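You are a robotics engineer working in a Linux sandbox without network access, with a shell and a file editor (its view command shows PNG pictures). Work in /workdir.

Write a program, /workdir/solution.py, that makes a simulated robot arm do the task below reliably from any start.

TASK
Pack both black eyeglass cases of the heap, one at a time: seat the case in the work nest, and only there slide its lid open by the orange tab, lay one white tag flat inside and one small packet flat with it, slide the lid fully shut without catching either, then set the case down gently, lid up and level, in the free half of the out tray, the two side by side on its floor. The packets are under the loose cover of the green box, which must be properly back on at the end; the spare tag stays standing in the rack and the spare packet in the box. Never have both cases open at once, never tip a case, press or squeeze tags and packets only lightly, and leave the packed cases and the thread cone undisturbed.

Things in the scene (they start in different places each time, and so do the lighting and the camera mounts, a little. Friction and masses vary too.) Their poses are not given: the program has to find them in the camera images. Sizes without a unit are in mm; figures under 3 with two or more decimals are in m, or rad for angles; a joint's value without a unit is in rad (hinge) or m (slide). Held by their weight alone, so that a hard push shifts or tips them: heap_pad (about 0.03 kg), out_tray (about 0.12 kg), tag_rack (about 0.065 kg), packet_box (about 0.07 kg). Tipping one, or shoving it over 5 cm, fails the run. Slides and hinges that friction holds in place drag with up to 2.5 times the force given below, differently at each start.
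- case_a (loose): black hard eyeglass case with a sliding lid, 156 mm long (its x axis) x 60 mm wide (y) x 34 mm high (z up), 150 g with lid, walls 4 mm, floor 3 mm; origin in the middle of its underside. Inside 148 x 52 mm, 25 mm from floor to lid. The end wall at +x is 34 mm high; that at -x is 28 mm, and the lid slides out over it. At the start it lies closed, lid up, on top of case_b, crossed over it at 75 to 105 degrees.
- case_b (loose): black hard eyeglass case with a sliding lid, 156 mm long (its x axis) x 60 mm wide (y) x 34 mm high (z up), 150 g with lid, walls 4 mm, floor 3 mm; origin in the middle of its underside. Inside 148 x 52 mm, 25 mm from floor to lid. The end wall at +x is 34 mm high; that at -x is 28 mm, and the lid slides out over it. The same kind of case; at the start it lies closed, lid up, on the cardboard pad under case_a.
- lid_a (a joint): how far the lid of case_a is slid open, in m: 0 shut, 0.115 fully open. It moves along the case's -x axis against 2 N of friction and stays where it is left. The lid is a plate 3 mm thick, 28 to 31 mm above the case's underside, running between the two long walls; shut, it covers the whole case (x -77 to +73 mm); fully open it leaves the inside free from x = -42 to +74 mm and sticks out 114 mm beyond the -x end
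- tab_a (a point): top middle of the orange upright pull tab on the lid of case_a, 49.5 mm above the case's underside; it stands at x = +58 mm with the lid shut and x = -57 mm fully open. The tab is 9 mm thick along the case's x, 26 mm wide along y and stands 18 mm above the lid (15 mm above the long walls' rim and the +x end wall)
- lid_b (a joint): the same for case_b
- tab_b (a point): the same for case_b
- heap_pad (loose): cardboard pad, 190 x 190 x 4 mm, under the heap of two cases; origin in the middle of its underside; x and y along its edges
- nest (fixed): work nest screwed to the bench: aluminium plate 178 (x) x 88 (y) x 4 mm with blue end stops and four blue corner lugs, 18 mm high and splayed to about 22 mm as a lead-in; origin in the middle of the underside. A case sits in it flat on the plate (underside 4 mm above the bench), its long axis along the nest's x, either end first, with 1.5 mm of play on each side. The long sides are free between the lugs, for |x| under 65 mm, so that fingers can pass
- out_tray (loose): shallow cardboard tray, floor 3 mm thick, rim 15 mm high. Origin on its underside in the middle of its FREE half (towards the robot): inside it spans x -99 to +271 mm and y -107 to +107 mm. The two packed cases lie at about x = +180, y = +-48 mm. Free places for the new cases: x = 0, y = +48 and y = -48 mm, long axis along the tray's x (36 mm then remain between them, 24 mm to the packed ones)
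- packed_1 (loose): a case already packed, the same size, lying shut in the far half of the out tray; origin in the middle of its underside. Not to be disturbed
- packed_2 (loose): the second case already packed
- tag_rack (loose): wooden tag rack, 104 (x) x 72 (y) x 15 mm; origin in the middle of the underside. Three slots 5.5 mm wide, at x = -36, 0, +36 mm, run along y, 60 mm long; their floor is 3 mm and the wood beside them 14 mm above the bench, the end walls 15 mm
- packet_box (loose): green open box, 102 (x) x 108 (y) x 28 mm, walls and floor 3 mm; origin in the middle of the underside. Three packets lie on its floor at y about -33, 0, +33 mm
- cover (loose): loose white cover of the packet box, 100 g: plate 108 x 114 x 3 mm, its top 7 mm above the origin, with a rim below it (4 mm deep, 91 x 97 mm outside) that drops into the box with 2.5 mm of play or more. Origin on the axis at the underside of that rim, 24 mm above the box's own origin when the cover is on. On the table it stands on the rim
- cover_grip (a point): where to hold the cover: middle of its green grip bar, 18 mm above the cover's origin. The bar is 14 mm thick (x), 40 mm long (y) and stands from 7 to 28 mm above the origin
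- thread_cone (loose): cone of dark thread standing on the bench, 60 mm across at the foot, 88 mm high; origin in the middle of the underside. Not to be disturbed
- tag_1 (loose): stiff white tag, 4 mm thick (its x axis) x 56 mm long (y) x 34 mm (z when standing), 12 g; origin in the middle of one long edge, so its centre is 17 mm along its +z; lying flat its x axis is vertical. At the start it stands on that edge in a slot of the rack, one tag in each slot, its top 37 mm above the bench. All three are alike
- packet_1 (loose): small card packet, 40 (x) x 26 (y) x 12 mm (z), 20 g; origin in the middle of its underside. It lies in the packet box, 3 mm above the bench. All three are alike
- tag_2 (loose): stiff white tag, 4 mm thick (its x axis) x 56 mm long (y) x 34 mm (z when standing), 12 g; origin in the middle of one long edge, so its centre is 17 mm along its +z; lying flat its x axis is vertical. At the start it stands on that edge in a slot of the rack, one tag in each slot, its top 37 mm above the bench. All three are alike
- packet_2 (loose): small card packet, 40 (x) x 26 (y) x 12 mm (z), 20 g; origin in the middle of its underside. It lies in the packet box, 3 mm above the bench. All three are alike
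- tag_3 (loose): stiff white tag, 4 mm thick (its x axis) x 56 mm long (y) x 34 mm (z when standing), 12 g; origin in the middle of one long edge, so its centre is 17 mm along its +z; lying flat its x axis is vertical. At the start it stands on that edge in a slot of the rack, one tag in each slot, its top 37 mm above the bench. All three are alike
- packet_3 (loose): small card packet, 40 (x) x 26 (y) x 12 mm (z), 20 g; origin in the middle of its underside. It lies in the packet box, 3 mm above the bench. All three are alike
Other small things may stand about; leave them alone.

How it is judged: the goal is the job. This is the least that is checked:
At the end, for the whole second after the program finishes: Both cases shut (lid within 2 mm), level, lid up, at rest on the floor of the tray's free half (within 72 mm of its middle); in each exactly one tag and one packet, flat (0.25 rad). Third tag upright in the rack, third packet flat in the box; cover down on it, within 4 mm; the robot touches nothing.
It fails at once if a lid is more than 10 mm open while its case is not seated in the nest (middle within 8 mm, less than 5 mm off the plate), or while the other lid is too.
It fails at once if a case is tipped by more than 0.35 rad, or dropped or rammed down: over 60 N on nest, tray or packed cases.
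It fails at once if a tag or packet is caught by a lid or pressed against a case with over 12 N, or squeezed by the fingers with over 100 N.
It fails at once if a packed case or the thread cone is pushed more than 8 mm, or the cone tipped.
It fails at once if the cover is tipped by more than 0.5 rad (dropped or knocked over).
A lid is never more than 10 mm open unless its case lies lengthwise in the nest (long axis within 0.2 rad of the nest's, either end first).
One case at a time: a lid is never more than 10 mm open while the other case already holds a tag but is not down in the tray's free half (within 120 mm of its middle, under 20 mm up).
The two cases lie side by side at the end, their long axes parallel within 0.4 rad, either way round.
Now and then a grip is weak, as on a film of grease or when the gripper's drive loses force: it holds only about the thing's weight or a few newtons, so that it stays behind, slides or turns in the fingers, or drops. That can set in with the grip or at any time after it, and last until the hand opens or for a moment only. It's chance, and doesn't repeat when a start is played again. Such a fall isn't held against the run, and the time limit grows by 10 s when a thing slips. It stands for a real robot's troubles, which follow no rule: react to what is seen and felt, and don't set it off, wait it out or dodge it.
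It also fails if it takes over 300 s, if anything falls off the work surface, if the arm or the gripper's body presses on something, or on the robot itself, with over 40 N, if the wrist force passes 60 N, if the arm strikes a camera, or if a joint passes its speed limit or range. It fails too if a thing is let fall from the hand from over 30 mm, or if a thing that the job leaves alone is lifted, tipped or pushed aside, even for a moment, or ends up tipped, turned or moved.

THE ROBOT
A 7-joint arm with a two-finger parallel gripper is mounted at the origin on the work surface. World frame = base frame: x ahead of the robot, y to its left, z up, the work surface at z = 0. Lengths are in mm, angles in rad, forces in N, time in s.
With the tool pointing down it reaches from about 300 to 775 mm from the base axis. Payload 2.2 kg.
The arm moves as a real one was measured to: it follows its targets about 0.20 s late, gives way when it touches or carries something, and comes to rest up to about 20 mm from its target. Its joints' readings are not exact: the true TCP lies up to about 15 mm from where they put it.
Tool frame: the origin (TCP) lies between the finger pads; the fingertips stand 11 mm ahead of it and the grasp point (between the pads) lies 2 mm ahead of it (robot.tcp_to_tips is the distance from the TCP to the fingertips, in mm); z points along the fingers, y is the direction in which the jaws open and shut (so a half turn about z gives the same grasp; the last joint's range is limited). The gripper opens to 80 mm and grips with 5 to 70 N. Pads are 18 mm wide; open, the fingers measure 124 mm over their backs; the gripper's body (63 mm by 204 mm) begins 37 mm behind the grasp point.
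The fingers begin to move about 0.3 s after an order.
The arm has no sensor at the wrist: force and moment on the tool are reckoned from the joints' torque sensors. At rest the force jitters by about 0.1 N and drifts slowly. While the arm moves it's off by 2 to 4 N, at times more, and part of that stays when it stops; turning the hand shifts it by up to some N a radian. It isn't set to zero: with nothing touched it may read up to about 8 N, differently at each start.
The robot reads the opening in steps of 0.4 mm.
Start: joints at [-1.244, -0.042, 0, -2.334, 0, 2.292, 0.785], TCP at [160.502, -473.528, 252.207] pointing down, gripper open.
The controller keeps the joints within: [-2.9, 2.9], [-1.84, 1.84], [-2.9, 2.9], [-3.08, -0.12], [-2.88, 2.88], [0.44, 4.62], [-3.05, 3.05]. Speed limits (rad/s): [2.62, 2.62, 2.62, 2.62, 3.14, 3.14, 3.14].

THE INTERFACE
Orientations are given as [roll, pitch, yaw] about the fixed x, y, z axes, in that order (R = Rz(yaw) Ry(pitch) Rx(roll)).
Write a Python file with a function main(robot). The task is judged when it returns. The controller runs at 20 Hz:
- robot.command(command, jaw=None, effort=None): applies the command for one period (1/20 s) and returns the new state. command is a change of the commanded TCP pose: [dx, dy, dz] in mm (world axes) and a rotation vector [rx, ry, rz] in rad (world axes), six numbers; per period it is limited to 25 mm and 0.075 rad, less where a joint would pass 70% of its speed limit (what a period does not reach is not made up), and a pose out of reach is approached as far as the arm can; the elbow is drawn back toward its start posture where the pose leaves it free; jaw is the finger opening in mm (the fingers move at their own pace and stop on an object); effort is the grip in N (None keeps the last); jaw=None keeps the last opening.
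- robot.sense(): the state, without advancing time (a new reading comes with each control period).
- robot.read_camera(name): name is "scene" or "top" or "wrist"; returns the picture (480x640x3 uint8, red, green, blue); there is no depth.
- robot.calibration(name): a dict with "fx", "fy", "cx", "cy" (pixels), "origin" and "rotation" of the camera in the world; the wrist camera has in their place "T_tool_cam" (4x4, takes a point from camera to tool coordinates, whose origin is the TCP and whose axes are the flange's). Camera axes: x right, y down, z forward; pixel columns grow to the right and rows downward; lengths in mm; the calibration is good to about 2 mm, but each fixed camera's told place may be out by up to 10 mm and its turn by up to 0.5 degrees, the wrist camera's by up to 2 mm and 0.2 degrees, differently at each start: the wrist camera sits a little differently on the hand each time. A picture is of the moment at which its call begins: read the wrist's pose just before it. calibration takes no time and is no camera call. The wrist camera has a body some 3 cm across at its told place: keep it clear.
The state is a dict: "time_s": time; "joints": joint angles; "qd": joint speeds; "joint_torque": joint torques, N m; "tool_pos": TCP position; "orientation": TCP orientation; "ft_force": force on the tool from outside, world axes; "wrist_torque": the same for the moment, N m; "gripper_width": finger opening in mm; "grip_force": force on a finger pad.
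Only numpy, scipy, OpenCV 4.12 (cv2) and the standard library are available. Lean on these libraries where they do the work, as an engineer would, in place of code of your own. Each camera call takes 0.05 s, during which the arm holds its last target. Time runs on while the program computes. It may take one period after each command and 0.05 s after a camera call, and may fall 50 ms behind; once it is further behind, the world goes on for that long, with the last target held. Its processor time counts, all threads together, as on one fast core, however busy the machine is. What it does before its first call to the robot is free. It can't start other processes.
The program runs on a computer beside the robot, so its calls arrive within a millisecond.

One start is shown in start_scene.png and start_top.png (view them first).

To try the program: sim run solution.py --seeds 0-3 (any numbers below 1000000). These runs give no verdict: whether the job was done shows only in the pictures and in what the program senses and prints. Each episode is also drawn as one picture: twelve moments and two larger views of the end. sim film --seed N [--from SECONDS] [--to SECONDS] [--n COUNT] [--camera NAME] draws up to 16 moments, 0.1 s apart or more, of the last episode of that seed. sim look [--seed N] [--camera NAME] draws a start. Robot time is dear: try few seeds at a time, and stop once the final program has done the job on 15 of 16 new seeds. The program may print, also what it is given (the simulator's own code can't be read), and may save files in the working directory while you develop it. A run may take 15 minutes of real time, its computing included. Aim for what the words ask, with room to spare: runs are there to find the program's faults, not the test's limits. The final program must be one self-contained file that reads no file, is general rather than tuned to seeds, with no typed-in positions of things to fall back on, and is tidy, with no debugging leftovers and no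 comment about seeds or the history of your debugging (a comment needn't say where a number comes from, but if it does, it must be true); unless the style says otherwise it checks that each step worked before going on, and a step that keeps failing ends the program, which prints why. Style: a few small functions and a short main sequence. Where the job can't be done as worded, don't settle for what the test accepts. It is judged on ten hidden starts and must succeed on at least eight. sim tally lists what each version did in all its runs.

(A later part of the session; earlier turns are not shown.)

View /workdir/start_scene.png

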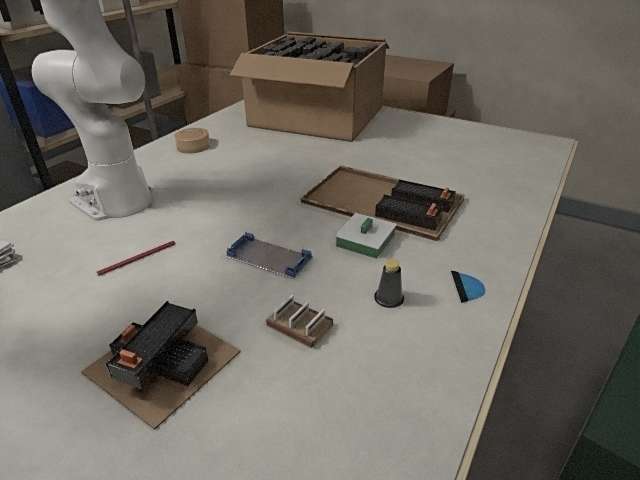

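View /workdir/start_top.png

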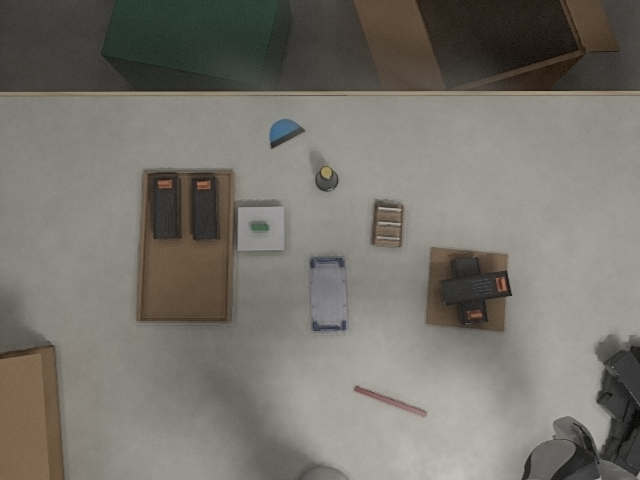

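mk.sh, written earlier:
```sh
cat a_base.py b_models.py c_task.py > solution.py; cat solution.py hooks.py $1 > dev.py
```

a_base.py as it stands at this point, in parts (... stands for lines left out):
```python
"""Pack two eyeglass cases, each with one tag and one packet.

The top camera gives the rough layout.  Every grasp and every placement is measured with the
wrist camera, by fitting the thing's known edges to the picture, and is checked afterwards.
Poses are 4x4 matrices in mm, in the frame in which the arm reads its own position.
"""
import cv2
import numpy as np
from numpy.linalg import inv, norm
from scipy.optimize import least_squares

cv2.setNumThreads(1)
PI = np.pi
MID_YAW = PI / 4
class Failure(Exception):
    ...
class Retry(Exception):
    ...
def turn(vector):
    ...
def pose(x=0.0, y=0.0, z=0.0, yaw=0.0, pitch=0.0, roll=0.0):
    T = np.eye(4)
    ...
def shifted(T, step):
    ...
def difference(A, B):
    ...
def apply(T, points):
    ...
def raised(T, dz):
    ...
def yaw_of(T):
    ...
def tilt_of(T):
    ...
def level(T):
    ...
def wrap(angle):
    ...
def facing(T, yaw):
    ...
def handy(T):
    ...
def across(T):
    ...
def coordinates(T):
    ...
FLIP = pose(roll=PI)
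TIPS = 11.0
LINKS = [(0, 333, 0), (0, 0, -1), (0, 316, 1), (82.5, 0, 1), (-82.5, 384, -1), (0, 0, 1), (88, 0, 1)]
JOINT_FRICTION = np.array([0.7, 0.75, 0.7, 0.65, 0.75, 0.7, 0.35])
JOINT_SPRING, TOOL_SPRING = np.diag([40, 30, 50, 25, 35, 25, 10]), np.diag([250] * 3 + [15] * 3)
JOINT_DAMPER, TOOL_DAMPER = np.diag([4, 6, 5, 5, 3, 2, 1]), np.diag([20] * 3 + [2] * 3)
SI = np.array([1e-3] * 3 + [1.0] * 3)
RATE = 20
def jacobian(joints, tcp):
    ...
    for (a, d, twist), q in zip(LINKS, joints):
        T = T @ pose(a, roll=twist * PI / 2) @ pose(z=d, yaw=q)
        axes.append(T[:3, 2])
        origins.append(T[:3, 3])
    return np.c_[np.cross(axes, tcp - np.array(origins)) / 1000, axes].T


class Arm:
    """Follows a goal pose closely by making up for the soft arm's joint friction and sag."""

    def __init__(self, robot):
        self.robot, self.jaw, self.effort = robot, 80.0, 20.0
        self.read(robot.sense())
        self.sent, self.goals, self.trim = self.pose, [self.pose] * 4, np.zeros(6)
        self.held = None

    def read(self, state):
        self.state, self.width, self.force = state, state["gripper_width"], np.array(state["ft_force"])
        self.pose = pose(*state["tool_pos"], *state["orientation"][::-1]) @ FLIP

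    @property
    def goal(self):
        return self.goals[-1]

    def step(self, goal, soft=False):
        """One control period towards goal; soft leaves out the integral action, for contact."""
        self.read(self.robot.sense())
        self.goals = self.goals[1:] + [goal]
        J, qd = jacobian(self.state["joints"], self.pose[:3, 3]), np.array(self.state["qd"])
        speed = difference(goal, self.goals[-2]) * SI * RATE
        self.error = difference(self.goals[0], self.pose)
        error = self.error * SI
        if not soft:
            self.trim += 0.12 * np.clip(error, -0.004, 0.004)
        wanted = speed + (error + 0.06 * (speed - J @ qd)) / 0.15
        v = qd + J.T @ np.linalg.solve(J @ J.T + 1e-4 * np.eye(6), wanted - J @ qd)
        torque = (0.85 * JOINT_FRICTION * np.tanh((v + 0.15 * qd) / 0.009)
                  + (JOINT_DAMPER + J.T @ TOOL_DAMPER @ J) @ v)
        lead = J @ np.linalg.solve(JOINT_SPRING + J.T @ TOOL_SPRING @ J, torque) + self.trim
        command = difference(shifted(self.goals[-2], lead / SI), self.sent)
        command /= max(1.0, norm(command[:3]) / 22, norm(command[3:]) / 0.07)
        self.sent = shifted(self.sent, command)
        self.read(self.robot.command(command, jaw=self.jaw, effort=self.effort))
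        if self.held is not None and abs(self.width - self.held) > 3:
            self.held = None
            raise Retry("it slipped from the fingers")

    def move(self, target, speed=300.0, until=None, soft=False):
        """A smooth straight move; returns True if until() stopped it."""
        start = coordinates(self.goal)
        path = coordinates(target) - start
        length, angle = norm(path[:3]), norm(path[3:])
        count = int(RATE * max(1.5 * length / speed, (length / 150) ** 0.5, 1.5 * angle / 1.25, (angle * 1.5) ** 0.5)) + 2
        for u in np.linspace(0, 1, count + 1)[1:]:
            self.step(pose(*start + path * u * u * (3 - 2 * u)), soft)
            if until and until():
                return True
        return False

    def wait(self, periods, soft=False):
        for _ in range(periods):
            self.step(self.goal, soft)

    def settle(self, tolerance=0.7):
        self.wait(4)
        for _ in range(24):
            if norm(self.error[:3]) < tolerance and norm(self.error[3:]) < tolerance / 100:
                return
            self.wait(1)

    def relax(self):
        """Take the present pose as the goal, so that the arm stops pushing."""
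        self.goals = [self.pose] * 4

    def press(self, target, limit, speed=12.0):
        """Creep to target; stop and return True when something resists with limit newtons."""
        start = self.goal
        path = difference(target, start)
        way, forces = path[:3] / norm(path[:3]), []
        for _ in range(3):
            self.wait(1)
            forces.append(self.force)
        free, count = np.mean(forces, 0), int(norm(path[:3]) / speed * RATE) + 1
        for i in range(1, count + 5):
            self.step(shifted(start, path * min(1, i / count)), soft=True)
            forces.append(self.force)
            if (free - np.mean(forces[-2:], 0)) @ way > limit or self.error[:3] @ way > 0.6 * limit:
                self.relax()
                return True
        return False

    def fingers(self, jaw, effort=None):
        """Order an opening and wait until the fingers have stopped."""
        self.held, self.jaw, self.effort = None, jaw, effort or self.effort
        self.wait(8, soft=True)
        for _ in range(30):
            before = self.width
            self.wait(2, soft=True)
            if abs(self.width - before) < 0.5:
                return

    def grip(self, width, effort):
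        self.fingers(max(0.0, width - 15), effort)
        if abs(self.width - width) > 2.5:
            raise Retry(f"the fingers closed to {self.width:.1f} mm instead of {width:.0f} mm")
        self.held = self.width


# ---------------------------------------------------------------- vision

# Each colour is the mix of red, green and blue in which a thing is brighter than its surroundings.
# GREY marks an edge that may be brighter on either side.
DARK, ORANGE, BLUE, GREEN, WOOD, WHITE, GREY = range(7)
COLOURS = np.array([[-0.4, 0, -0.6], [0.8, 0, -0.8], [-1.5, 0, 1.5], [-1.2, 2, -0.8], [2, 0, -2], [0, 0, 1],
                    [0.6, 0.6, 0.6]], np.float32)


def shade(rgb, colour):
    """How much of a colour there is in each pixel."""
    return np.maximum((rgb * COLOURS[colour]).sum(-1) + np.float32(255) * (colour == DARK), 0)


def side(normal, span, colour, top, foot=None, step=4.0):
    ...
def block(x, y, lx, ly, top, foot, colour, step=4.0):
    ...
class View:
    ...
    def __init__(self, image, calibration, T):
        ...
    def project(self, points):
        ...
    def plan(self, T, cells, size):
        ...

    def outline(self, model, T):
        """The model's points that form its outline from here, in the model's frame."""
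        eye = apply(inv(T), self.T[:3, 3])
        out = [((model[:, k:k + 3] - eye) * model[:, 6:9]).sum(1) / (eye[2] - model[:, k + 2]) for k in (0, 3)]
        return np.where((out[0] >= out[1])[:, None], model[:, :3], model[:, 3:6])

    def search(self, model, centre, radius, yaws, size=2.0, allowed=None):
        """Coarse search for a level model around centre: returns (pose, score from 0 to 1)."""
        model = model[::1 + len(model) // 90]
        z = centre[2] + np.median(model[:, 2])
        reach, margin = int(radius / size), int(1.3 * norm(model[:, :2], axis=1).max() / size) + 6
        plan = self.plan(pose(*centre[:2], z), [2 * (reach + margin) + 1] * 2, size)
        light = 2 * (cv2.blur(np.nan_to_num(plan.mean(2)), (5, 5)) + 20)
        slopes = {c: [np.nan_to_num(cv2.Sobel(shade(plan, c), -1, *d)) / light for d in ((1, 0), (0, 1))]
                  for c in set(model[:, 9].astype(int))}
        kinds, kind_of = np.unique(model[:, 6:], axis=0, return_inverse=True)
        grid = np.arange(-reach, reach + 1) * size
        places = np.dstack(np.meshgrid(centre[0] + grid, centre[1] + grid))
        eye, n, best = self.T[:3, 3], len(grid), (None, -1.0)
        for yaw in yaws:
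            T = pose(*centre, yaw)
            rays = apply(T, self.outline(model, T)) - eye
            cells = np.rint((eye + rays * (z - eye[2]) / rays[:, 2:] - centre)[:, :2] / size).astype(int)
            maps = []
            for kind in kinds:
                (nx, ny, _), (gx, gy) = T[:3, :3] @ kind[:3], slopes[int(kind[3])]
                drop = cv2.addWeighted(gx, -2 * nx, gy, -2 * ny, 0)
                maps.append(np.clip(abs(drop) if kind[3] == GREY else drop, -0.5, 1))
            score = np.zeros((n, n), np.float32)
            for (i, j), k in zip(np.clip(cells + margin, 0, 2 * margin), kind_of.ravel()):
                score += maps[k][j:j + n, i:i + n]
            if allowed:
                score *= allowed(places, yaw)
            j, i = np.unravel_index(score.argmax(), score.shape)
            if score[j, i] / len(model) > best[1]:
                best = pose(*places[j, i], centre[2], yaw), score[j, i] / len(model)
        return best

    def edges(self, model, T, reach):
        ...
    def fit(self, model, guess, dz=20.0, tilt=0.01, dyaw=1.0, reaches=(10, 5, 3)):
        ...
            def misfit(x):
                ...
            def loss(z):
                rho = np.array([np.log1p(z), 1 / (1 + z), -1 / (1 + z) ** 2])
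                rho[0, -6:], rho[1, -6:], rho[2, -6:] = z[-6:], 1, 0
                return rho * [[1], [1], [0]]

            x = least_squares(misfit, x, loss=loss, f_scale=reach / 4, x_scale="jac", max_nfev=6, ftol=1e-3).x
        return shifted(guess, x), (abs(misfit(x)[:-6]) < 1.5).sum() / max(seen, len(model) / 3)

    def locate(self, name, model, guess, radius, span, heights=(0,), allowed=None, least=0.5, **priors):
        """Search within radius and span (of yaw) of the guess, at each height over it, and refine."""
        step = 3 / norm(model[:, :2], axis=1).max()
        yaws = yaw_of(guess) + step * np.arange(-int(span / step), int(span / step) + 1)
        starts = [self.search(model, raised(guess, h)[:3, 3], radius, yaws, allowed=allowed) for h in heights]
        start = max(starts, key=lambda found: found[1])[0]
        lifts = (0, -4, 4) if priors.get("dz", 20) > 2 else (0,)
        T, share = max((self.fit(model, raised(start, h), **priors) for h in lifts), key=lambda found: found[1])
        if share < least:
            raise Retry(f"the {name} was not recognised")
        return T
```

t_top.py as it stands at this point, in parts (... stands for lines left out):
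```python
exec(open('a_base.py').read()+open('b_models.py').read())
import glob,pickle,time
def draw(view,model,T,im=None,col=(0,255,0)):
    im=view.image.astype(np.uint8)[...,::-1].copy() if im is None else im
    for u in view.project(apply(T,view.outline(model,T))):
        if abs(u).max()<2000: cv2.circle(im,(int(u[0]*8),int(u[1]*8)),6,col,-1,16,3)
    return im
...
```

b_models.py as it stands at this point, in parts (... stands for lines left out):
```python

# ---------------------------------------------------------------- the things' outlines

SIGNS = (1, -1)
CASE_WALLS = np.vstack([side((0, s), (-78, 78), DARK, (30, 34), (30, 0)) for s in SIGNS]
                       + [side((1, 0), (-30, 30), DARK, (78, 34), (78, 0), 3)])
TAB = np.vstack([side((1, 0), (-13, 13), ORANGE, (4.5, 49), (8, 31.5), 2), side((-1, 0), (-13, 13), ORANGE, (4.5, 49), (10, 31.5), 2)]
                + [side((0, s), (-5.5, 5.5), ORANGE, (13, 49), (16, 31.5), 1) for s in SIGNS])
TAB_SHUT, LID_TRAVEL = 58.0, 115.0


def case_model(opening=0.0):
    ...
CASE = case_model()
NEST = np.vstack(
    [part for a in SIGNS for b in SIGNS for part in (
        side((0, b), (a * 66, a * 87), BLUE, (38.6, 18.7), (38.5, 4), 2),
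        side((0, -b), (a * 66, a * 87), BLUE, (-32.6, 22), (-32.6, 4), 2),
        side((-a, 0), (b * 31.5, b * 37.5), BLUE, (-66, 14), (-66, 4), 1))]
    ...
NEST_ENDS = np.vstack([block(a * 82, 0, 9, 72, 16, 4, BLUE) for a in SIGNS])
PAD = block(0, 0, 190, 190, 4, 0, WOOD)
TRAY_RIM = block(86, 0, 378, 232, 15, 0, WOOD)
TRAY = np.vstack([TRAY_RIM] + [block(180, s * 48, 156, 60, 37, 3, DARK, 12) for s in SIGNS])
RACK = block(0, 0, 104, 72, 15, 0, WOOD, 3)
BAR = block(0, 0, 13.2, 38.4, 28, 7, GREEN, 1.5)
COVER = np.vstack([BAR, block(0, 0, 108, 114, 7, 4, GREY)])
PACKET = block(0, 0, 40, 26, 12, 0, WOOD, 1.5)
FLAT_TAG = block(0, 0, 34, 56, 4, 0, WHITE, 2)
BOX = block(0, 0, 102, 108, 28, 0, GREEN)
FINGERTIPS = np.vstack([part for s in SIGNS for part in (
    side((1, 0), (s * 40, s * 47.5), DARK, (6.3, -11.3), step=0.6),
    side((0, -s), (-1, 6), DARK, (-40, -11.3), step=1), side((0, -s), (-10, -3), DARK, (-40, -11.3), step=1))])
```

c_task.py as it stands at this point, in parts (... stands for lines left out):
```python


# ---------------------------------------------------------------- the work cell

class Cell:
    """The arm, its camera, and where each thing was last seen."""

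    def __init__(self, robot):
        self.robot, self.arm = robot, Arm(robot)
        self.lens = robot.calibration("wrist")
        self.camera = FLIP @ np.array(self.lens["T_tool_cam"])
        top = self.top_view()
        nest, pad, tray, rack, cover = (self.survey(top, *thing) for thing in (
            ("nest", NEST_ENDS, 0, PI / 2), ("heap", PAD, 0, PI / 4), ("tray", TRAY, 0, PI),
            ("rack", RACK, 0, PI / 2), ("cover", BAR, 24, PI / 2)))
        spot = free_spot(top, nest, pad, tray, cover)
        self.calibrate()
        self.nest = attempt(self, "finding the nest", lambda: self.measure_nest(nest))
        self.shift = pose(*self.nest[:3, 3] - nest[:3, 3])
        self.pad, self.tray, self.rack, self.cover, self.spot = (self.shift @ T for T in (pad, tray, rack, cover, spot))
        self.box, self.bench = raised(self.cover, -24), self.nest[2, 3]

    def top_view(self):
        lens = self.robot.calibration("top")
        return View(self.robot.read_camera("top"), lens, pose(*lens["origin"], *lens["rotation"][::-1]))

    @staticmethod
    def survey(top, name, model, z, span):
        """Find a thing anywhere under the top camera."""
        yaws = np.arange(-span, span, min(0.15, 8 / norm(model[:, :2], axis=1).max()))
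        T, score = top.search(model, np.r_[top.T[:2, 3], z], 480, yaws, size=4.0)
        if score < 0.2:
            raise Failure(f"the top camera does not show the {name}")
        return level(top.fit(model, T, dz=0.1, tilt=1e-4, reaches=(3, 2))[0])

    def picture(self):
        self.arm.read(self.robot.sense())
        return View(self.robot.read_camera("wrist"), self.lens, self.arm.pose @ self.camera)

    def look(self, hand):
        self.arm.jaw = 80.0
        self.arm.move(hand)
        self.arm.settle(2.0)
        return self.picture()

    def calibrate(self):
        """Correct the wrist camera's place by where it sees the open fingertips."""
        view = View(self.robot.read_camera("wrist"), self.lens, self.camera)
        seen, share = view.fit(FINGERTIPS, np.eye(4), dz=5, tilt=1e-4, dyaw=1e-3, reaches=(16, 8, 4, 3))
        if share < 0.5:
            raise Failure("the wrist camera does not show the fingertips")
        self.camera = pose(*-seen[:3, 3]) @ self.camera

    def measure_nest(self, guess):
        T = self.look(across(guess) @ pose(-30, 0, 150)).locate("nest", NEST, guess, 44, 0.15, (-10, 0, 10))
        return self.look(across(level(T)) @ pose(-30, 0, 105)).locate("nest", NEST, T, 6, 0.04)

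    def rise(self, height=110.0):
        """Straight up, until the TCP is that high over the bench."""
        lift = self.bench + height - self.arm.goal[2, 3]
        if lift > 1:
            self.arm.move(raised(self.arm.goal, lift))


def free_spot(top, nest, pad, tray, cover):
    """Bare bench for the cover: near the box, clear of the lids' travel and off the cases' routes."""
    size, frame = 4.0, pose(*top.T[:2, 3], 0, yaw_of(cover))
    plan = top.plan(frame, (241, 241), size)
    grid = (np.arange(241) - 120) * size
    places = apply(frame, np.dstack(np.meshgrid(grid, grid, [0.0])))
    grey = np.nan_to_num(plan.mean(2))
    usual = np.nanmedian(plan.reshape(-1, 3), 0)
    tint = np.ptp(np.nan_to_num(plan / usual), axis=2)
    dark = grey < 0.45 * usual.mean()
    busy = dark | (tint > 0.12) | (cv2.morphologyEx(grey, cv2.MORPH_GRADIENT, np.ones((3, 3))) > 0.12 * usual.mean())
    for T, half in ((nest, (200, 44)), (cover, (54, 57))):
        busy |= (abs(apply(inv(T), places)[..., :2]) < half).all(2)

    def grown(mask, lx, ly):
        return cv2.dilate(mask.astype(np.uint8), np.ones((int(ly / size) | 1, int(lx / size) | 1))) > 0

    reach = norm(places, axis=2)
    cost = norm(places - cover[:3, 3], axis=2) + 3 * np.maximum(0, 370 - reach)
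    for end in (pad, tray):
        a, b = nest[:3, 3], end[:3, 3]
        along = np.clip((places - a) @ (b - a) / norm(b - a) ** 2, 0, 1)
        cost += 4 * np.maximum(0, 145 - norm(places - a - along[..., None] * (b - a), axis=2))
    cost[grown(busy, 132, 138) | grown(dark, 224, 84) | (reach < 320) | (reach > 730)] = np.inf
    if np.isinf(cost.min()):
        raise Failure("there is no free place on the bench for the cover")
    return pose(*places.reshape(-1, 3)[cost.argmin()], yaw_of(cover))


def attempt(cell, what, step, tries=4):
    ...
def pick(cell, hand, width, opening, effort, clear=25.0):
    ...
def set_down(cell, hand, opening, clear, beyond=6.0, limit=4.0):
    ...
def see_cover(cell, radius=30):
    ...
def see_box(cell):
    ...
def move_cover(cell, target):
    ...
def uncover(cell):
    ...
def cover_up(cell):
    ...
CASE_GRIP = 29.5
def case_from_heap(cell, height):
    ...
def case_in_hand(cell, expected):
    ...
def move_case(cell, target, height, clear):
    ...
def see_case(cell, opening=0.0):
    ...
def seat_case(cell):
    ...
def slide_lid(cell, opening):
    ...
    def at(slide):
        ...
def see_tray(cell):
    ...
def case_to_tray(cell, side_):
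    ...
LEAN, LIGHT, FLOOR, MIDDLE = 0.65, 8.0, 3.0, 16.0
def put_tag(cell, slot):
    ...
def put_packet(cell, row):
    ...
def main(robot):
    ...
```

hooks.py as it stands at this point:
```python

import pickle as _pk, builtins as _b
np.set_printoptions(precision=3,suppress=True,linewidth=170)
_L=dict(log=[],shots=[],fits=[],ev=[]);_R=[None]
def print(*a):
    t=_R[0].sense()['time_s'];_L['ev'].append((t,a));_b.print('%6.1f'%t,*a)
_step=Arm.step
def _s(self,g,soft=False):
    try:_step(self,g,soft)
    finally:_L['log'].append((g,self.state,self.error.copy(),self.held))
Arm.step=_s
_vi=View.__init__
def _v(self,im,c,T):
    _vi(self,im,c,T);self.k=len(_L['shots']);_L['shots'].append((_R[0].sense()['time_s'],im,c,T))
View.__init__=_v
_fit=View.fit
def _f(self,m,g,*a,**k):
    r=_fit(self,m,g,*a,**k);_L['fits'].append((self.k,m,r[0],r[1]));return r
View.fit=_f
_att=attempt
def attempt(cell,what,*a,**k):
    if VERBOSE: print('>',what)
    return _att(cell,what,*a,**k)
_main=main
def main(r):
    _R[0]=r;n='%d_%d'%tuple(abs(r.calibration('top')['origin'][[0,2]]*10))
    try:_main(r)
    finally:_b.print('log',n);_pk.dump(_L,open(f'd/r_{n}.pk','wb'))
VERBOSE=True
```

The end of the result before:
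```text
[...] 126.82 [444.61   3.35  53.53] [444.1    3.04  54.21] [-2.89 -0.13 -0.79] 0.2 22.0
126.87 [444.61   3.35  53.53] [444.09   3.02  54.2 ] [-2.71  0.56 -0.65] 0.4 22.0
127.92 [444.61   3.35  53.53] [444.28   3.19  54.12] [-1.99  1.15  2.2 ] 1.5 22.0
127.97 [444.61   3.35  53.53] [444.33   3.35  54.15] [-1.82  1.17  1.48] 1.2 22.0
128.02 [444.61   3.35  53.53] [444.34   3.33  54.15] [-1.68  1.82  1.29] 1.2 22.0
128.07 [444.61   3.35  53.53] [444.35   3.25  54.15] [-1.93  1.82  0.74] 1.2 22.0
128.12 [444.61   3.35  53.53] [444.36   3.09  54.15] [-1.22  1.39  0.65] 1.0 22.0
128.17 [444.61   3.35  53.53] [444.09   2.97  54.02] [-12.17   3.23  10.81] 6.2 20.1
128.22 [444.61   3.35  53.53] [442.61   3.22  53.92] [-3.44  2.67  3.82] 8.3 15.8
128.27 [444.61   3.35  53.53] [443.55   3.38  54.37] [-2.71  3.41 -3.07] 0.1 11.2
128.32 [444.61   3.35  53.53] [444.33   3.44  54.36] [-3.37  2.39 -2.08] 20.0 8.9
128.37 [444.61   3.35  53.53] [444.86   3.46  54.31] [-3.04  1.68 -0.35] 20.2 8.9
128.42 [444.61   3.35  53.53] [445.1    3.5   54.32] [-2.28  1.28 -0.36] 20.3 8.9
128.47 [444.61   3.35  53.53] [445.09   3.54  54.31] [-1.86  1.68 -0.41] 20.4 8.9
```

```bash
cd /workdir; cat > an12.py <<'E'
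from t_top import *
np.set_printoptions(precision=2,suppress=True,linewidth=190)
L=pickle.load(open('d/r_4626_12316.pk','rb'))
best={}
for k,m,P,q in L['fits']:
    if len(m)!=42 and q>=best.get(k,(0,-1))[1] and len(m) in (157,45,43): best[k]=(P,q)
def model(p,dark=False):
    hw,zt,xe,xt,tx,tz,ty,pm,py,pp=p
    W=[side((0,s),(-78,78),DARK,(hw,zt),(29,0)) for s in SIGNS]+[side((1,0),(-30,30),DARK,(xe,zt),(77,0),3),side((-1,0),(-26,26),DARK,(xt,31),(77,0),3)]
    T=np.vstack([side((1,0),(-13,13),ORANGE,(tx,tz),(pp,31.5),2),side((-1,0),(-13,13),ORANGE,(tx,tz),(pm,31.5),2)]+[side((0,s),(-5.5,5.5),ORANGE,(ty,tz),(py,31.5),1) for s in SIGNS])+np.r_[58,0,0,58,np.zeros(6)]
    return np.vstack(W+[T])
p=p0=np.array([30,34,78,77,4.5,49,13,10,16,8.])
Z={10:9.1,19:9.1,20:9.1,22:9.1,30:9.1,27:None,26:None,7:None,29:40.45+1.3,9:40.4+1.3,24:36.7+1.6}
V={k:View(*L['shots'][k][1:]) for k in Z};Ts={k:best[k][0] for k in Z}
sel={k:(apply(inv(V[k].T)@Ts[k],model(p)[:,:3])[:,1]/apply(inv(V[k].T)@Ts[k],model(p)[:,:3])[:,2]<(.28 if k in (29,9,24) else .6)) for k in Z}
for it in range(3):
    E={k:V[k].edges(model(p)[sel[k]],Ts[k],5) for k in Z}
    M={k:(np.abs(V[k].outline(model(p),Ts[k])[:,None]-E[k][0][None]).sum(2)<1e-9).any(1) for k in Z}
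    def res(x):
        m=model(x[:10]);r=[]
        for i,k in enumerate(Z):
            T=shifted(Ts[k],x[10+6*i:16+6*i]);_,n,uv,_=E[k]
            r+=[((V[k].project(apply(T,V[k].outline(m,T)[M[k]]))-uv)*n).sum(1),[0 if Z[k] is None else (T[2,3]-Z[k])/.1],(difference(T,level(T))[3:5]-[-.005,-.014])/.005]
        return np.concatenate(r+[(x[:10]-p0)*.5])
    r=least_squares(res,np.r_[p,np.zeros(6*len(Z))],loss='soft_l1',f_scale=.7,x_scale='jac',max_nfev=25);p=r.x[:10];print(p,np.median(abs(r.fun)))
    for i,k in enumerate(Z):Ts[k]=shifted(Ts[k],r.x[10+6*i:16+6*i])
for k in Z:
    T,q=V[k].fit(model(p)[sel[k]],level(Ts[k]));print(k,T[:3,3],Z[k],difference(T,level(T))[3:5].round(3).tolist(),round(q,2))
E
python3 an12.py
```

```text
[29.55 33.81 77.25 76.1   4.4  48.3  12.35  9.74 16.08  8.  ] 0.18140455725610255
[29.59 33.77 77.54 76.71  4.66 48.26 12.39  9.55 16.12  8.  ] 0.21910974641301323
[29.59 33.78 77.48 76.71  4.6  48.25 12.38  9.61 16.11  8.  ] 0.2175152184590402
10 [504.68  -2.32   8.56] 9.1 [-0.009, -0.015] 0.9
19 [503.8   -1.67   9.4 ] 9.1 [-0.0, -0.021] 0.94
20 [503.63  -1.8    9.35] 9.1 [-0.004, -0.022] 0.9
22 [503.39  -0.96   8.97] 9.1 [-0.004, -0.015] 0.83
30 [504.93  -2.56   8.25] 9.1 [-0.012, -0.011] 0.94
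27 [ 489.98 -364.     10.6 ] None [-0.008, -0.009] 0.99
26 [ 489.69 -365.41   11.59] None [-0.004, -0.013] 1.0
7 [ 485.27 -360.35   44.64] None [-0.016, -0.002] 0.87
29 [503.77  -0.55  42.01] 41.75 [-0.001, -0.014] 0.98
9 [503.38   1.04  42.11] 41.699999999999996 [-0.002, -0.019] 0.96
24 [510.09 424.29  38.31] 38.300000000000004 [-0.0, -0.015] 0.96
```

```bash
cd /workdir; python3 - <<'E'
s=open('a_base.py').read()
a=s.index('class Arm:');b=s.index('# ---------------------------------------------------------------- vision')
s=s[:a]+'''class Arm:
    """Follows a goal pose closely by making up for the soft arm's joint friction and sag."""

    def __init__(self, robot):
        self.robot, self.jaw, self.effort = robot, 80.0, 20.0
        self.read(robot.sense())
        self.sent, self.goals, self.trim = self.pose, [self.pose] * 4, np.zeros(6)
        self.forces = [self.state["ft_force"]] * 10
        self.held = None

    def read(self, state):
        self.state, self.width = state, state["gripper_width"]
        self.pose = pose(*state["tool_pos"], *state["orientation"][::-1]) @ FLIP

    @property
    def goal(self):
        return self.goals[-1]

    def command_for(self, goal, soft):
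        """The change of the commanded pose that pulls the joints towards goal, through their friction."""
        self.goals = self.goals[1:] + [goal]
        J, qd = jacobian(self.state["joints"], self.pose[:3, 3]), np.array(self.state["qd"])
        to_joints = J.T @ inv(J @ J.T + 1e-4 * np.eye(6))
        speed = difference(goal, self.goals[-2]) * SI * RATE
        self.error = difference(self.goals[0], self.pose)
        if not soft:
            self.trim += 0.12 * np.clip(self.error * SI, -0.004, 0.004)
        wanted = speed + (self.error * SI + 0.06 * (speed - J @ qd)) / 0.15
        v = qd + to_joints @ (wanted - J @ qd)
        torque = (0.85 * JOINT_FRICTION * np.tanh((v + 0.15 * qd) / 0.009)
                  + (JOINT_DAMPER + J.T @ TOOL_DAMPER @ J) @ v)
        lead = J @ np.linalg.solve(JOINT_SPRING + J.T @ TOOL_SPRING @ J, torque) + self.trim
        command = difference(shifted(self.goals[-2], lead / SI), self.sent)
        joint_speed = abs(to_joints @ (command * SI)).max() * RATE
        return command / max(1.0, norm(command[:3]) / 22, norm(command[3:]) / 0.07, joint_speed / 1.7)

    def step(self, goal, soft=False):
        """One control period towards goal; soft leaves out the integral action, for contact."""
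        self.read(self.robot.sense())
        command = self.command_for(goal, soft)
        self.sent = shifted(self.sent, command)
        self.read(self.robot.command(command, jaw=self.jaw, effort=self.effort))
        self.forces = self.forces[1:] + [self.state["ft_force"]]
        if self.held is not None and abs(self.width - self.held) > 3:
            self.held = None
            raise Retry("it slipped from the fingers")

    def resistance(self, way, limit):
        """A test for whether something opposes motion along way with about limit newtons."""
        free = np.mean(self.forces[-4:], 0)
        return lambda: (free - np.mean(self.forces[-2:], 0)) @ way > limit or self.error[:3] @ way > 0.8 * limit

    def move(self, target, speed=300.0, limit=18.0):
        """A smooth straight move, given up if something resists with limit newtons."""
        start = coordinates(self.goal)
        path = coordinates(target) - start
        length, angle = norm(path[:3]), norm(path[3:] * [1, 2.2, 2.2])
        seconds = max(1.5 * length / speed, (length / 130) ** 0.5, 1.2 * angle, (1.5 * angle) ** 0.5)
        blocked = self.resistance(path[:3] / max(length, 1.0), limit)
        for u in np.linspace(0, 1, int(seconds * RATE) + 3)[1:]:
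            self.step(pose(*start + path * u * u * (3 - 2 * u)))
            if blocked():
                raise Retry("something is in the way")

    def press(self, target, limit, speed=12.0):
        """Creep towards target until something resists with limit newtons."""
        start = self.goal
        path = difference(target, start)
        count = int(norm(path[:3]) / speed * RATE) + 1
        touching = self.resistance(path[:3] / norm(path[:3]), limit)
        for i in range(1, count + 5):
            self.step(shifted(start, path * min(1, i / count)), soft=True)
            if touching():
                break
        self.relax()

    def wait(self, periods, soft=False):
        for _ in range(periods):
            self.step(self.goal, soft)

    def settle(self, tolerance=0.8):
        self.wait(4)
        for _ in range(16):
            if norm(self.error[:3]) < tolerance and norm(self.error[3:]) < tolerance / 100:
                return
            self.wait(1)

    def relax(self):
        """Take the present pose as the goal, so that the arm stops pushing."""
        self.goals = [self.pose] * 4

    def fingers(self, jaw, effort=None):
        """Order an opening and wait until the fingers have stopped."""
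        self.held, self.jaw, self.effort = None, jaw, effort or self.effort
        self.wait(8, soft=True)
        for _ in range(30):
            before = self.width
            self.wait(2, soft=True)
            if abs(self.width - before) < 0.5:
                return

    def grip(self, width, effort):
        self.fingers(max(0.0, width - 15), effort)
        if abs(self.width - width) > 2.5:
            raise Retry(f"the fingers closed to {self.width:.1f} mm instead of {width:.0f} mm")
        self.held = self.width


'''+s[b:]
s=s.replace('''def search(self, model, centre, radius, yaws, size=2.0, allowed=None):
        """Coarse search for a level model around centre: returns (pose, score from 0 to 1)."""
        model = model[::1 + len(model) // 90]''','''def search(self, model, guess, radius, span, size=2.0, allowed=None):
        """Coarse search, shifting the guess by up to radius and turning it by up to span: (pose, score)."""
        model, centre = model[::1 + len(model) // 90], guess[:3, 3]
        extent = norm(model[:, :2], axis=1).max()''')
s=s.replace("int(1.3 * norm(model[:, :2], axis=1).max() / size) + 6","int(1.3 * extent / size) + 6")
s=s.replace('''        for yaw in yaws:
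            T = pose(*centre, yaw)
''','''        for yaw in np.linspace(-span, span, 2 * round(span * extent / size / 1.6) + 1) if span else [0]:
            T = shifted(guess, [0, 0, 0, 0, 0, yaw])
''')
s=s.replace("best = pose(*places[j, i], centre[2], yaw), score","best = pose(grid[i], grid[j]) @ T, score")
s=s.replace("np.linspace(-span, span, 2 * round(span * extent / size / 1.6) + 1) if span else [0]","np.arange(-turns, turns + 1) * span / max(turns, 1)")
s=s.replace("        eye, n, best =","        turns = round(span * extent / size / 1.6)\n        eye, n, best =")
s=s.replace("allowed(places, yaw)","allowed(places)")
a=s.index('    def locate')
s=s[:a]+'''    def match(self, model, guesses, radius, span, allowed=None, **priors):
        """Search round each guess and refine the best finds: returns (pose, share that fits)."""
        finds = sorted((self.search(model, T, radius, span, allowed=allowed) for T in guesses), key=lambda f: -f[1])
        lifts = (0, -4, 4) if priors.get("dz", 20) > 2 else (0,)
        return max((self.fit(model, raised(T, h), **priors) for T, _ in finds[:4] for h in lifts), key=lambda f: f[1])

    def locate(self, name, model, guesses, radius, span, least=0.5, **options):
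        T, share = self.match(model, guesses, radius, span, **options)
        if share < least:
            raise Retry(f"the {name} is not where it should be")
        return T
'''
open('a_base.py','w').write(s)
s=open('b_models.py').read()
a=s.index('CASE_WALLS =');b=s.index('NEST =')
s=s[:a]+'''TAB_SHUT, LID_TRAVEL, FLOOR = 58.0, 115.0, 3.0
CASE_WALLS = np.vstack([side((0, s), (-78, 78), DARK, (29.6, 33.8), (29, 0)) for s in SIGNS]
                       + [side((1, 0), (-30, 30), DARK, (77.5, 33.8), (77, 0), 3)])
TAB = np.vstack([side((1, 0), (-13, 13), ORANGE, (TAB_SHUT + 4.6, 48.3), (TAB_SHUT + 8, 31.5), 2),
                 side((-1, 0), (-13, 13), ORANGE, (4.6 - TAB_SHUT, 48.3), (9.6 - TAB_SHUT, 31.5), 2)]
                + [side((0, s), (TAB_SHUT - 5.5, TAB_SHUT + 5.5), ORANGE, (12.4, 48.3), (16, 31.5), 1) for s in SIGNS])
CASE = np.vstack([CASE_WALLS, side((-1, 0), (-26, 26), DARK, (76.7, 31), (77, 0), 3), TAB])
'''+s[b:]
s=s.replace("PACKET = block(0, 0, 40, 26, 12, 0, WOOD, 1.5)\n","").replace("FLAT_TAG = block(0, 0, 34, 56, 4, 0, WHITE, 2)\n","")
s+='''

class Item:
    """A tag or a packet.  Its pose is at its centre: x along its width, y along its length."""

    def __init__(self, name, width, length, thickness, colour):
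        self.name, self.width, self.length, self.thickness = name, width, length, thickness
        self.lying = block(0, 0, width, length, thickness / 2, -thickness / 2, colour, 2)
        self.standing = block(0, 0, thickness, length, width / 2, -width / 2, colour, 2)

    def lowest_edge(self, T):
        """The middle of the long edge that is lowest when the item has the pose T."""
        edges = apply(T, [[a * self.width / 2, 0, b * self.thickness / 2] for a in SIGNS for b in SIGNS])
        return edges[edges[:, 2].argmin()]


TAG, PACKET = Item("tag", 34, 56, 4, WHITE), Item("packet", 26, 40, 12, WOOD)
'''
open('b_models.py','w').write(s)
s=open('c_task.py').read()
spot=s[s.index('def free_spot'):s.index('def attempt')]
open('c_task.py','w').write('''

# ---------------------------------------------------------------- the work cell

class Cell:
    """The arm, its camera, and where each thing was last seen."""

    def __init__(self, robot):
        self.robot, self.arm = robot, Arm(robot)
        self.lens = robot.calibration("wrist")
        self.camera = self.calibrated(FLIP @ np.array(self.lens["T_tool_cam"]))
        lens = robot.calibration("top")
        top = View(robot.read_camera("top"), lens, pose(*lens["origin"], *lens["rotation"][::-1]))
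        nest, pad, tray, rack, cover = (survey(top, *thing) for thing in (
            ("nest", NEST_ENDS, 0, PI / 2), ("heap", PAD, 0, PI / 4), ("tray", TRAY, 0, PI),
            ("rack", RACK, 0, PI / 2), ("cover", BAR, 24, PI / 2)))
        spot = free_spot(top, nest, pad, tray, cover)
        self.bench, self.lost, self.case, self.opening, self.packed = 0.0, None, None, 0.0, []
        self.nest = attempt(self, "finding the nest", see_nest, nest)
        shift = pose(*self.nest[:3, 3] - nest[:3, 3])
        self.pad, self.tray, self.rack, self.cover, self.spot = (shift @ T for T in (pad, tray, rack, cover, spot))
        self.box, self.bench = raised(self.cover, -24), self.nest[2, 3]

    def calibrated(self, camera):
        """The wrist camera's place on the hand, corrected by where it sees the open fingertips."""
        view = View(self.robot.read_camera("wrist"), self.lens, camera)
        seen, share = view.fit(FINGERTIPS, np.eye(4), dz=5, tilt=1e-4, dyaw=1e-3, reaches=(16, 8, 4, 3))
        if share < 0.5:
            raise Failure("the wrist camera does not show the fingertips")
        return pose(*-seen[:3, 3]) @ camera

    def picture(self):
        self.arm.read(self.robot.sense())
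        return View(self.robot.read_camera("wrist"), self.lens, self.arm.pose @ self.camera)

    def look(self, hand):
        self.arm.jaw = 80.0
        self.arm.move(hand)
        self.arm.settle(2.0)
        return self.picture()

    def rise(self, height, speed=300.0):
        """Straight up, until the TCP is that high over the bench."""
        lift = self.bench + height - self.arm.goal[2, 3]
        if lift > 1:
            self.arm.move(raised(self.arm.goal, lift), speed)


def survey(top, name, model, z, span):
    """Find a thing anywhere under the top camera."""
    T, score = top.search(model, pose(*top.T[:2, 3], z), 480, span, size=4.0)
    if score < 0.2:
        raise Failure(f"the top camera does not show the {name}")
    return level(top.fit(model, T, dz=0.1, tilt=1e-4, reaches=(3, 2))[0])


'''+spot+'''def see_nest(cell, guess):
    view = cell.look(across(guess) @ pose(-30, 0, 150))
    T = view.locate("nest", NEST, [raised(guess, h) for h in (-10, 0, 10)], 44, 0.15)
    return cell.look(across(level(T)) @ pose(-30, 0, 105)).locate("nest", NEST, [level(T)], 6, 0.04)


# ---------------------------------------------------------------- picking, placing, trying again

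def attempt(cell, what, step, *arguments, tries=5):
    """Run a step until it passes its own checks.  After a mishap cell.lost says where it happened."""
    for _ in range(tries):
        try:
            result = step(cell, *arguments)
            cell.lost = None
            return result
        except Retry as reason:
            print(f"{what}: {reason}")
            let_go(cell)
    raise Failure(f"{what} failed {tries} times")


def let_go(cell):
    """Put down whatever is still in the fingers, open them and back off."""
    arm = cell.arm
    if cell.lost is None or arm.pose[2, 3] < cell.bench + 105:
        cell.lost = arm.pose
    arm.relax()
    with suppress(Retry):
        if arm.held is not None:
            arm.wait(6)
            arm.press(raised(arm.goal, cell.bench - arm.goal[2, 3]), 4, 25)
    arm.fingers(min(80.0, arm.jaw + 22 if arm.jaw < arm.width + 1 else arm.jaw))
    with suppress(Retry):
        cell.rise(125, 120)


def resting(cell, T, heights, slope):
    """Guesses for how a thing may have come to rest near T: at several heights, level or tilted."""
    tilts = [(0, 0)] + [(s * slope, 0) for s in SIGNS] + [(0, s * slope) for s in SIGNS]
    return [pose(*T[:2, 3], cell.bench + h, yaw_of(T), *tilt) for h in heights for tilt in tilts]


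def apart_from(others, distance):
    """A search mask that leaves out the places of the other things of a kind."""
    return lambda places: np.all([norm(places - T[:2, 3], axis=2) > distance for T in others], 0)


def pick(cell, hand, width, opening, effort, clear):
    """Come down on the hand pose from clear mm above it and grip."""
    arm = cell.arm
    arm.jaw = opening
    arm.move(raised(hand, clear))
    arm.settle(1.5)
    if abs(arm.width - opening) > 2:
        arm.fingers(opening)
    arm.move(raised(hand, 3), 50, limit=6)
    arm.press(hand, 3)
    arm.grip(width, effort)


def set_down(cell, hand, opening, clear, beyond, limit):
    """Lower what is held, slowly from clear mm above the hand pose, until it rests; then let go."""
    arm = cell.arm
    arm.move(raised(hand, clear), 60, limit=7)
    arm.settle()
    arm.press(raised(hand, -beyond), limit, 14)
    note("   set down", difference(arm.pose, hand).round(3))
    arm.fingers(opening)


# ---------------------------------------------------------------- the cover

def see_cover(cell):
    view = cell.look(across(level(cell.cover)) @ pose(-25, 0, 90))
    cell.cover = view.locate("cover", COVER, [cell.cover], 30, 0.3, dz=5, tilt=0.03)


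def see_box(cell):
    view = cell.look(across(level(cell.box)) @ pose(-35, 0, 105))
    cell.box = view.locate("box", BOX, [level(cell.box)], 20, 0.15)
    return view


def move_cover(cell, target):
    """Carry the cover to target; returns how far from there it is seen to lie."""
    arm = cell.arm
    if cell.lost is not None:
        near = pose(*cell.lost[:2, 3], cell.bench, yaw_of(cell.cover))
        view = cell.look(across(near) @ pose(-20, 0, 180))
        cell.cover = view.locate("cover", COVER, resting(cell, near, (0, 14, 26), 0.25), 80, 0.6, tilt=0.1)
    see_cover(cell)
    pick(cell, across(cell.cover) @ pose(z=22), 14, 36, 30, clear=20)
    hand = across(target) @ pose(z=22)
    cell.rise(max(62, arm.goal[2, 3] - cell.bench + 14))
    arm.move(raised(hand, cell.bench + 62 - hand[2, 3]), 200)
    set_down(cell, hand, 30, clear=9, beyond=7, limit=3.5)
    cell.cover = target
    cell.rise(90)
    see_cover(cell)
    off = difference(facing(cell.cover, yaw_of(target)), target)
    note("   cover", off.round(3))
    return off


def uncover(cell):
    off = move_cover(cell, cell.spot)
    if norm(off[:2]) > 12 or off[2] > 8:
        raise Retry("the cover is not at its place on the bench")


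def cover_up(cell):
    off = move_cover(cell, raised(cell.box, 24))
    if norm(off[:2]) > 3.2 or off[2] > 1.8 or norm(off[3:5]) > 0.035:
        raise Retry("the cover is not down on the box")


# ---------------------------------------------------------------- the cases

CASE_GRIP = 29.5


def see_heap(cell, height):
    view = cell.look(handy(cell.pad) @ pose(-15, 0, 200))
    cell.case = view.locate("case", CASE, [raised(cell.pad, height)], 50, PI, least=0.35)


def see_case(cell, radius=12):
    view = cell.look(handy(level(cell.case)) @ pose(0, 0, 115))
    cell.case = view.locate("case", CASE, [cell.case], radius, 0.1, tilt=0.01 + tilt_of(cell.case))


def see_lid(cell, opening=None):
    """Look at the case in the nest and measure how far its lid is open, if possible near opening."""
    view = cell.look(across(level(cell.case)) @ pose(-50, 0, 95))
    cell.case = view.locate("case", CASE_WALLS, [level(cell.case)], 8, 0.05, dz=3)
    guesses = [cell.case @ pose(-s) for s in (np.arange(0, 121, 15) if opening is None else [opening])]
    lid = view.locate("tab", TAB, guesses, 8, 0, least=0.45, dz=0.1, tilt=1e-4, dyaw=1e-3)
    cell.opening = -(inv(cell.case) @ lid)[0, 3]
    note("   case", difference(facing(cell.case, yaw_of(cell.nest)), raised(cell.nest, 4)).round(3), "lid", cell.opening.round(2))
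    return view


def case_in_hand(cell, expected):
    """Where the case sits in the hand, from the end that the camera sees."""
    view, hand = cell.picture(), cell.arm.pose
    model = CASE[(apply(expected, CASE[:, :3])[:, 0] > 25) & (CASE[:, 9] == DARK)]
    for slide, pitch in ((0, 0), (7, 0), (0, 0.13), (0, -0.13), (7, 0.13), (7, -0.13), (4, 0.26), (4, -0.26)):
        guess = hand @ pose(z=-slide, pitch=pitch) @ expected
        T, share = view.fit(model, guess, tilt=0.03, reaches=(20, 10, 5, 3))
        if share > 0.65:
            note("   in hand", difference(inv(hand) @ T, expected).round(3), round(share, 2))
            return inv(hand) @ T
    raise Retry("the case has turned in the fingers")


def move_case(cell, target, height, clear):
    """Carry the case, its underside that high over the bench, to target."""
    arm = cell.arm
    if cell.lost is not None:
        near = pose(*cell.lost[:2, 3], cell.bench, yaw_of(cell.lost))
        view = cell.look(handy(near) @ pose(-10, 0, 220))
        guesses = resting(cell, near, (3, 20, 38), 0.25)
        cell.case = view.locate("case", CASE, guesses + [T @ pose(yaw=PI) for T in guesses], 70, 0.6,
                                least=0.4, allowed=apart_from(cell.packed, 35), tilt=0.1)
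    see_case(cell)
    pick(cell, handy(cell.case) @ pose(z=CASE_GRIP), 60, 80, 40, clear=24)
    held = inv(arm.pose) @ cell.case
    cell.rise(max(height, cell.case[2, 3] - cell.bench + 22) + CASE_GRIP, 100)
    held = case_in_hand(cell, held)
    target = facing(target, yaw_of(handy(target) @ held))
    arm.move(raised(target @ inv(held), cell.bench + height - target[2, 3]), 220)
    held = case_in_hand(cell, held)
    set_down(cell, target @ inv(held), 70, clear, beyond=7, limit=5)
    cell.case = target
    cell.rise(90)


def check_place(cell, target, reach, where):
    off = difference(facing(cell.case, yaw_of(target)), target)
    note("   place", off.round(3))
    if norm(off[:2]) > reach or off[2] > 3 or norm(off[3:5]) > 0.045 or abs(off[5]) > 0.1:
        raise Retry(f"the case is not down in {where}")


def seat_case(cell):
    seat = cell.nest @ pose(z=4)
    move_case(cell, seat, 36, 22)
    see_lid(cell, 0.0)
    check_place(cell, seat, 4, "the nest")


def slide_lid(cell, opening):
    """Slide the lid by its tab; to shut it, push on gently against its stop."""
    arm = cell.arm
    if cell.lost is not None:
        see_lid(cell)

    def at(slide):
        return across(cell.case @ pose(TAB_SHUT - slide, 0, 37.5 + TIPS))

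    pick(cell, at(cell.opening), 9, 22, 20, clear=20)
    arm.move(at(opening or min(3.0, cell.opening)), 75, limit=12)
    if opening:
        arm.wait(5, soft=True)
    else:
        arm.press(at(-12), 6, 10)
    arm.relax()
    arm.fingers(20)
    cell.rise(80)
    see_lid(cell, opening)
    if abs(cell.opening - opening) > (5 if opening else 1.2):
        raise Retry(f"the lid stands {cell.opening:.1f} mm open")


def see_tray(cell):
    view = cell.look(handy(level(cell.tray)) @ pose(-20, 0, 165))
    cell.tray = view.locate("tray", TRAY_RIM, [level(cell.tray)], 24, 0.08, dz=3)


def case_to_tray(cell, y):
    place = cell.tray @ pose(0, y, 3)
    move_case(cell, place, 32, 8)
    see_case(cell)
    check_place(cell, place, 8, "the tray")
    cell.packed.append(cell.case)


# ---------------------------------------------------------------- tags and packets

LEAN, LIGHT_GRIP, MIDDLE = 0.6, 8.0, 16.0
UPRIGHT = pose(pitch=PI / 2)


def tag_in_rack(cell, slot):
    rack = handy(level(cell.rack))
    cell.rack = cell.look(rack @ pose(-20, 0, 90, pitch=-LEAN)).locate("rack", RACK, [rack], 24, 0.1, dz=3)
    return cell.rack @ pose(slot, 0, 20) @ UPRIGHT


def packet_in_box(cell, row):
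    view = see_box(cell)
    guess = across(cell.box @ pose(0, row, 9))
    return view.locate("packet", PACKET.lying, [guess], 12, 0.3, dz=0.3, tilt=1e-3)


def stray(cell, item, others):
    """Search for an item round the place where it was lost; None if it does not lie about there."""
    near = pose(*cell.lost[:2, 3], cell.bench, yaw_of(cell.lost))
    view = cell.look(handy(near) @ pose(-35, 0, 150))
    T, share = view.match(item.lying, resting(cell, near, (3, 18, 36), 0.6), 70, PI / 2,
                          apart_from(others, 9), tilt=0.2)
    note("   stray", coordinates(T).round(2), share)
    if share < 0.6:
        return None
    view = cell.look(handy(level(T)) @ pose(-55, 0, 85))
    return view.locate(item.name, item.lying, [T], 10, 0.15, tilt=0.2)


def lies_flat(cell, item, bed):
    """Whether the item lies flat in the open case, bed mm above the case's underside."""
    view = see_lid(cell, cell.opening)
    guess = across(cell.case @ pose(MIDDLE, 0, bed + item.thickness / 2))
    T, share = view.match(item.lying, [guess], 40, 0.5, dz=3, tilt=0.1)
    inside = inv(cell.case) @ T
    note("  ", item.name, coordinates(inside).round(2), round(share, 2))
    return share > 0.6 and abs(inside[1, 3]) < 16 and inside[2, 3] < bed + item.thickness / 2 + 3 and tilt_of(inside) < 0.2


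def grasp_of(item, T):
    """The hand pose that takes an item by its ends.

    For a standing item the hand leans, so that the item hangs aslant once the hand is upright.
    """
    length = T[:3, 1]
    hand = handy(pose(*T[:3, 3], np.arctan2(-length[0], length[1]), 0, np.arcsin(length[2])))
    x, _, z = hand[:3, :3].T @ T[:3, 0]
    slant = np.arctan(x / z) if abs(z) > 1e-6 else PI / 2
    lean = np.clip(slant - LEAN, -LEAN, 0) if slant > -0.25 else max(0, slant + LEAN)
    half = T[2, 3] - item.lowest_edge(T)[2]
    tips = TIPS * np.cos(lean) + 9 * abs(np.sin(lean))
    return raised(hand, tips - 0.1 * half - 1.2) @ pose(pitch=lean)


def lay_in(cell, item, T, bed):
    """Take the item at T and bring its lowest edge down to the bed in the case, where it settles flat."""
    arm = cell.arm
    pick(cell, grasp_of(item, T), item.length, item.length + 11, LIGHT_GRIP, clear=28)
    held = inv(arm.pose) @ T
    x, _, z = item.lowest_edge(held)
    aside = np.sign(x - held[0, 3]) * item.width / 2 - x
    hand = across(cell.case @ pose(MIDDLE, 0, max(bed + 1 - z, FLOOR + 15))) @ pose(aside)
    cell.rise(60 - z, 70)
    arm.move(raised(hand, cell.bench + 60 - z - hand[2, 3]), 220)
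    arm.settle(2.0)
    set_down(cell, hand, item.length + 6, clear=6, beyond=0, limit=3)
    cell.rise(80)


def put_item(cell, item, in_store, place, others, bed):
    T = None
    if cell.lost is not None:
        if lies_flat(cell, item, bed):
            return
        T = stray(cell, item, others)
    lay_in(cell, item, in_store(cell, place) if T is None else T, bed)
    if not lies_flat(cell, item, bed):
        raise Retry(f"the {item.name} does not lie flat in the case")


# ---------------------------------------------------------------- the job

def pack_case(cell, height, slot, rows, y):
    attempt(cell, "finding the case", see_heap, height)
    attempt(cell, "seating the case", seat_case)
    attempt(cell, "opening the lid", slide_lid, LID_TRAVEL)
    attempt(cell, "laying in the tag", put_item, TAG, tag_in_rack, slot, [], FLOOR)
    spares = [cell.box @ pose(0, row) for row in rows[1:]]
    attempt(cell, "laying in the packet", put_item, PACKET, packet_in_box, rows[0], spares, FLOOR + TAG.thickness)
    attempt(cell, "shutting the lid", slide_lid, 0.0)
    attempt(cell, "finding the tray", see_tray)
    attempt(cell, "putting the case in the tray", case_to_tray, y)


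def main(robot):
    try:
        cell = Cell(robot)
        attempt(cell, "taking the cover off", uncover)
        far = np.sign((cell.tray[:3, 3] - cell.nest[:3, 3]) @ cell.tray[:3, 1])
        pack_case(cell, height=38, slot=0, rows=(33, -33, 0), y=48 * far)
        pack_case(cell, height=4, slot=36, rows=(-33, 0), y=-48 * far)
        attempt(cell, "finding the box", see_box)
        attempt(cell, "putting the cover back", cover_up)
        print("Both cases are packed.")
    except Failure as reason:
        print(f"Stopped: {reason}")
''')
s=open('a_base.py').read().replace("import cv2\n","from contextlib import suppress\n\nimport cv2\n");open('a_base.py','w').write(s)
s=open('hooks.py').read().replace("_step=Arm","note=print\n_step=Arm").replace("VERBOSE=True","VERBOSE=False");open('hooks.py','w').write(s)
E
sh mk.sh; sim run dev.py --seeds 1
```

```text
seed 1: ran (190.41 s, 2.46 s of it while the program computed)
  peaks (forces smoothed over 0.04 s; joint_speed as a share of its limit): {'wrist_N': 10.25, 'joint_speed': 0.5}
  printed:
      14.9    set down [-0.153  0.11  -1.936  0.002 -0.003 -0.001]
      17.1    cover [ 1.434  0.113 -1.707  0.005 -0.023  0.001]
      25.4 seating the case: it slipped from the fingers
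      33.3    in hand [ 1.966 -0.053 -0.121  0.004  0.004  0.003] 0.79
      35.9    in hand [-0.038  0.003 -0.521  0.003 -0.007 -0.001] 0.98
      38.5    set down [ 0.704  1.043 -0.317  0.001 -0.004 -0.003]
      42.1    case [ 1.632 -1.387  0.485  0.006  0.005 -0.004] lid -0.4
      42.1    place [ 1.676 -1.432  0.486  0.006  0.005 -0.004]
      49.8    case [ 1.498  0.316 -0.242  0.006  0.     0.002] lid 113.27
      61.1    set down [-0.313 -0.137 -0.116 -0.001  0.001  0.001]
      63.4    case [ 1.573  0.269 -0.193  0.008  0.002 -0.001] lid 113.15
      63.5    tag [16.36  2.63  5.17 -1.56  0.   -0.  ] 1.0
      73.5    set down [ 0.133 -0.207  0.333 -0.001 -0.001  0.   ]
      75.9    case [ 1.536  0.428 -0.196  0.007  0.004  0.   ] lid 113.14
      75.9    packet [15.    1.57 11.39 -1.57  0.06 -0.05] 0.84
      84.7    case [-1.104 -1.458 -0.051  0.009 -0.     0.003] lid -0.25
      93.0    in hand [-0.09   2.014 -0.62   0.001  0.001  0.001] 1.0
      96.1    in hand [ 0.08  -0.053  0.02  -0.     0.     0.   ] 0.98
      98.1    set down [ 0.513  0.246 -0.633 -0.    -0.001  0.   ]
     100.3    place [ 2.322 -0.317  0.336  0.001 -0.    -0.002]
     109.3    in hand [ 0.588  0.148 -0.598  0.004  0.002  0.001] 1.0
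     111.9    in hand [ 0.007 -0.081 -0.211  0.001 -0.003  0.001] 1.0
     114.8    set down [ 0.525  0.586 -0.299 -0.    -0.005  0.   ]
     118.3    case [ 1.283 -1.784 -0.103  0.007 -0.001 -0.001] lid -0.14
     118.3    place [ 1.327 -1.83  -0.103  0.007 -0.001 -0.001]
     126.1    case [ 1.434  0.52  -0.273  0.008 -0.002  0.001] lid 113.38
     137.7    set down [-0.337 -0.284 -0.129 -0.001  0.001  0.001]
     140.0    case [ 1.594  0.496 -0.12   0.009  0.001  0.001] lid 113.16
     140.1    tag [16.27  2.02  4.3  -1.57 -0.01  0.01] 1.0
     149.6    set down [ 0.095 -0.051  0.343  0.    -0.001 -0.   ]
     151.9    case [ 1.587  0.618 -0.077  0.008  0.003  0.002] lid 113.08
     152.0    packet [15.14  1.51 10.96 -1.57  0.07 -0.07] 0.84
     160.6    case [-1.138 -1.495 -0.025  0.008 -0.001  0.003] lid -0.2
     168.9    in hand [-0.036  2.012 -0.606  0.002  0.002  0.002] 1.0
     171.2    in hand [ 0.028 -0.045  0.226  0.002  0.004  0.001] 0.86
     173.1    set down [ 0.31   0.165 -0.938 -0.    -0.    -0.001]
     175.4    place [ 1.857 -0.747 -0.189 -0.003 -0.004 -0.004]
     186.6    set down [ 0.535  0.297  1.154  0.    -0.001  0.   ]
     188.9    cover [ 1.808  0.062  0.687 -0.007 -0.006  0.   ]
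     188.9 Both cases are packed.
    log 4626_12316
seed 1 drawn, picture: /workdir/pics/film_31_1.png
1 run
```

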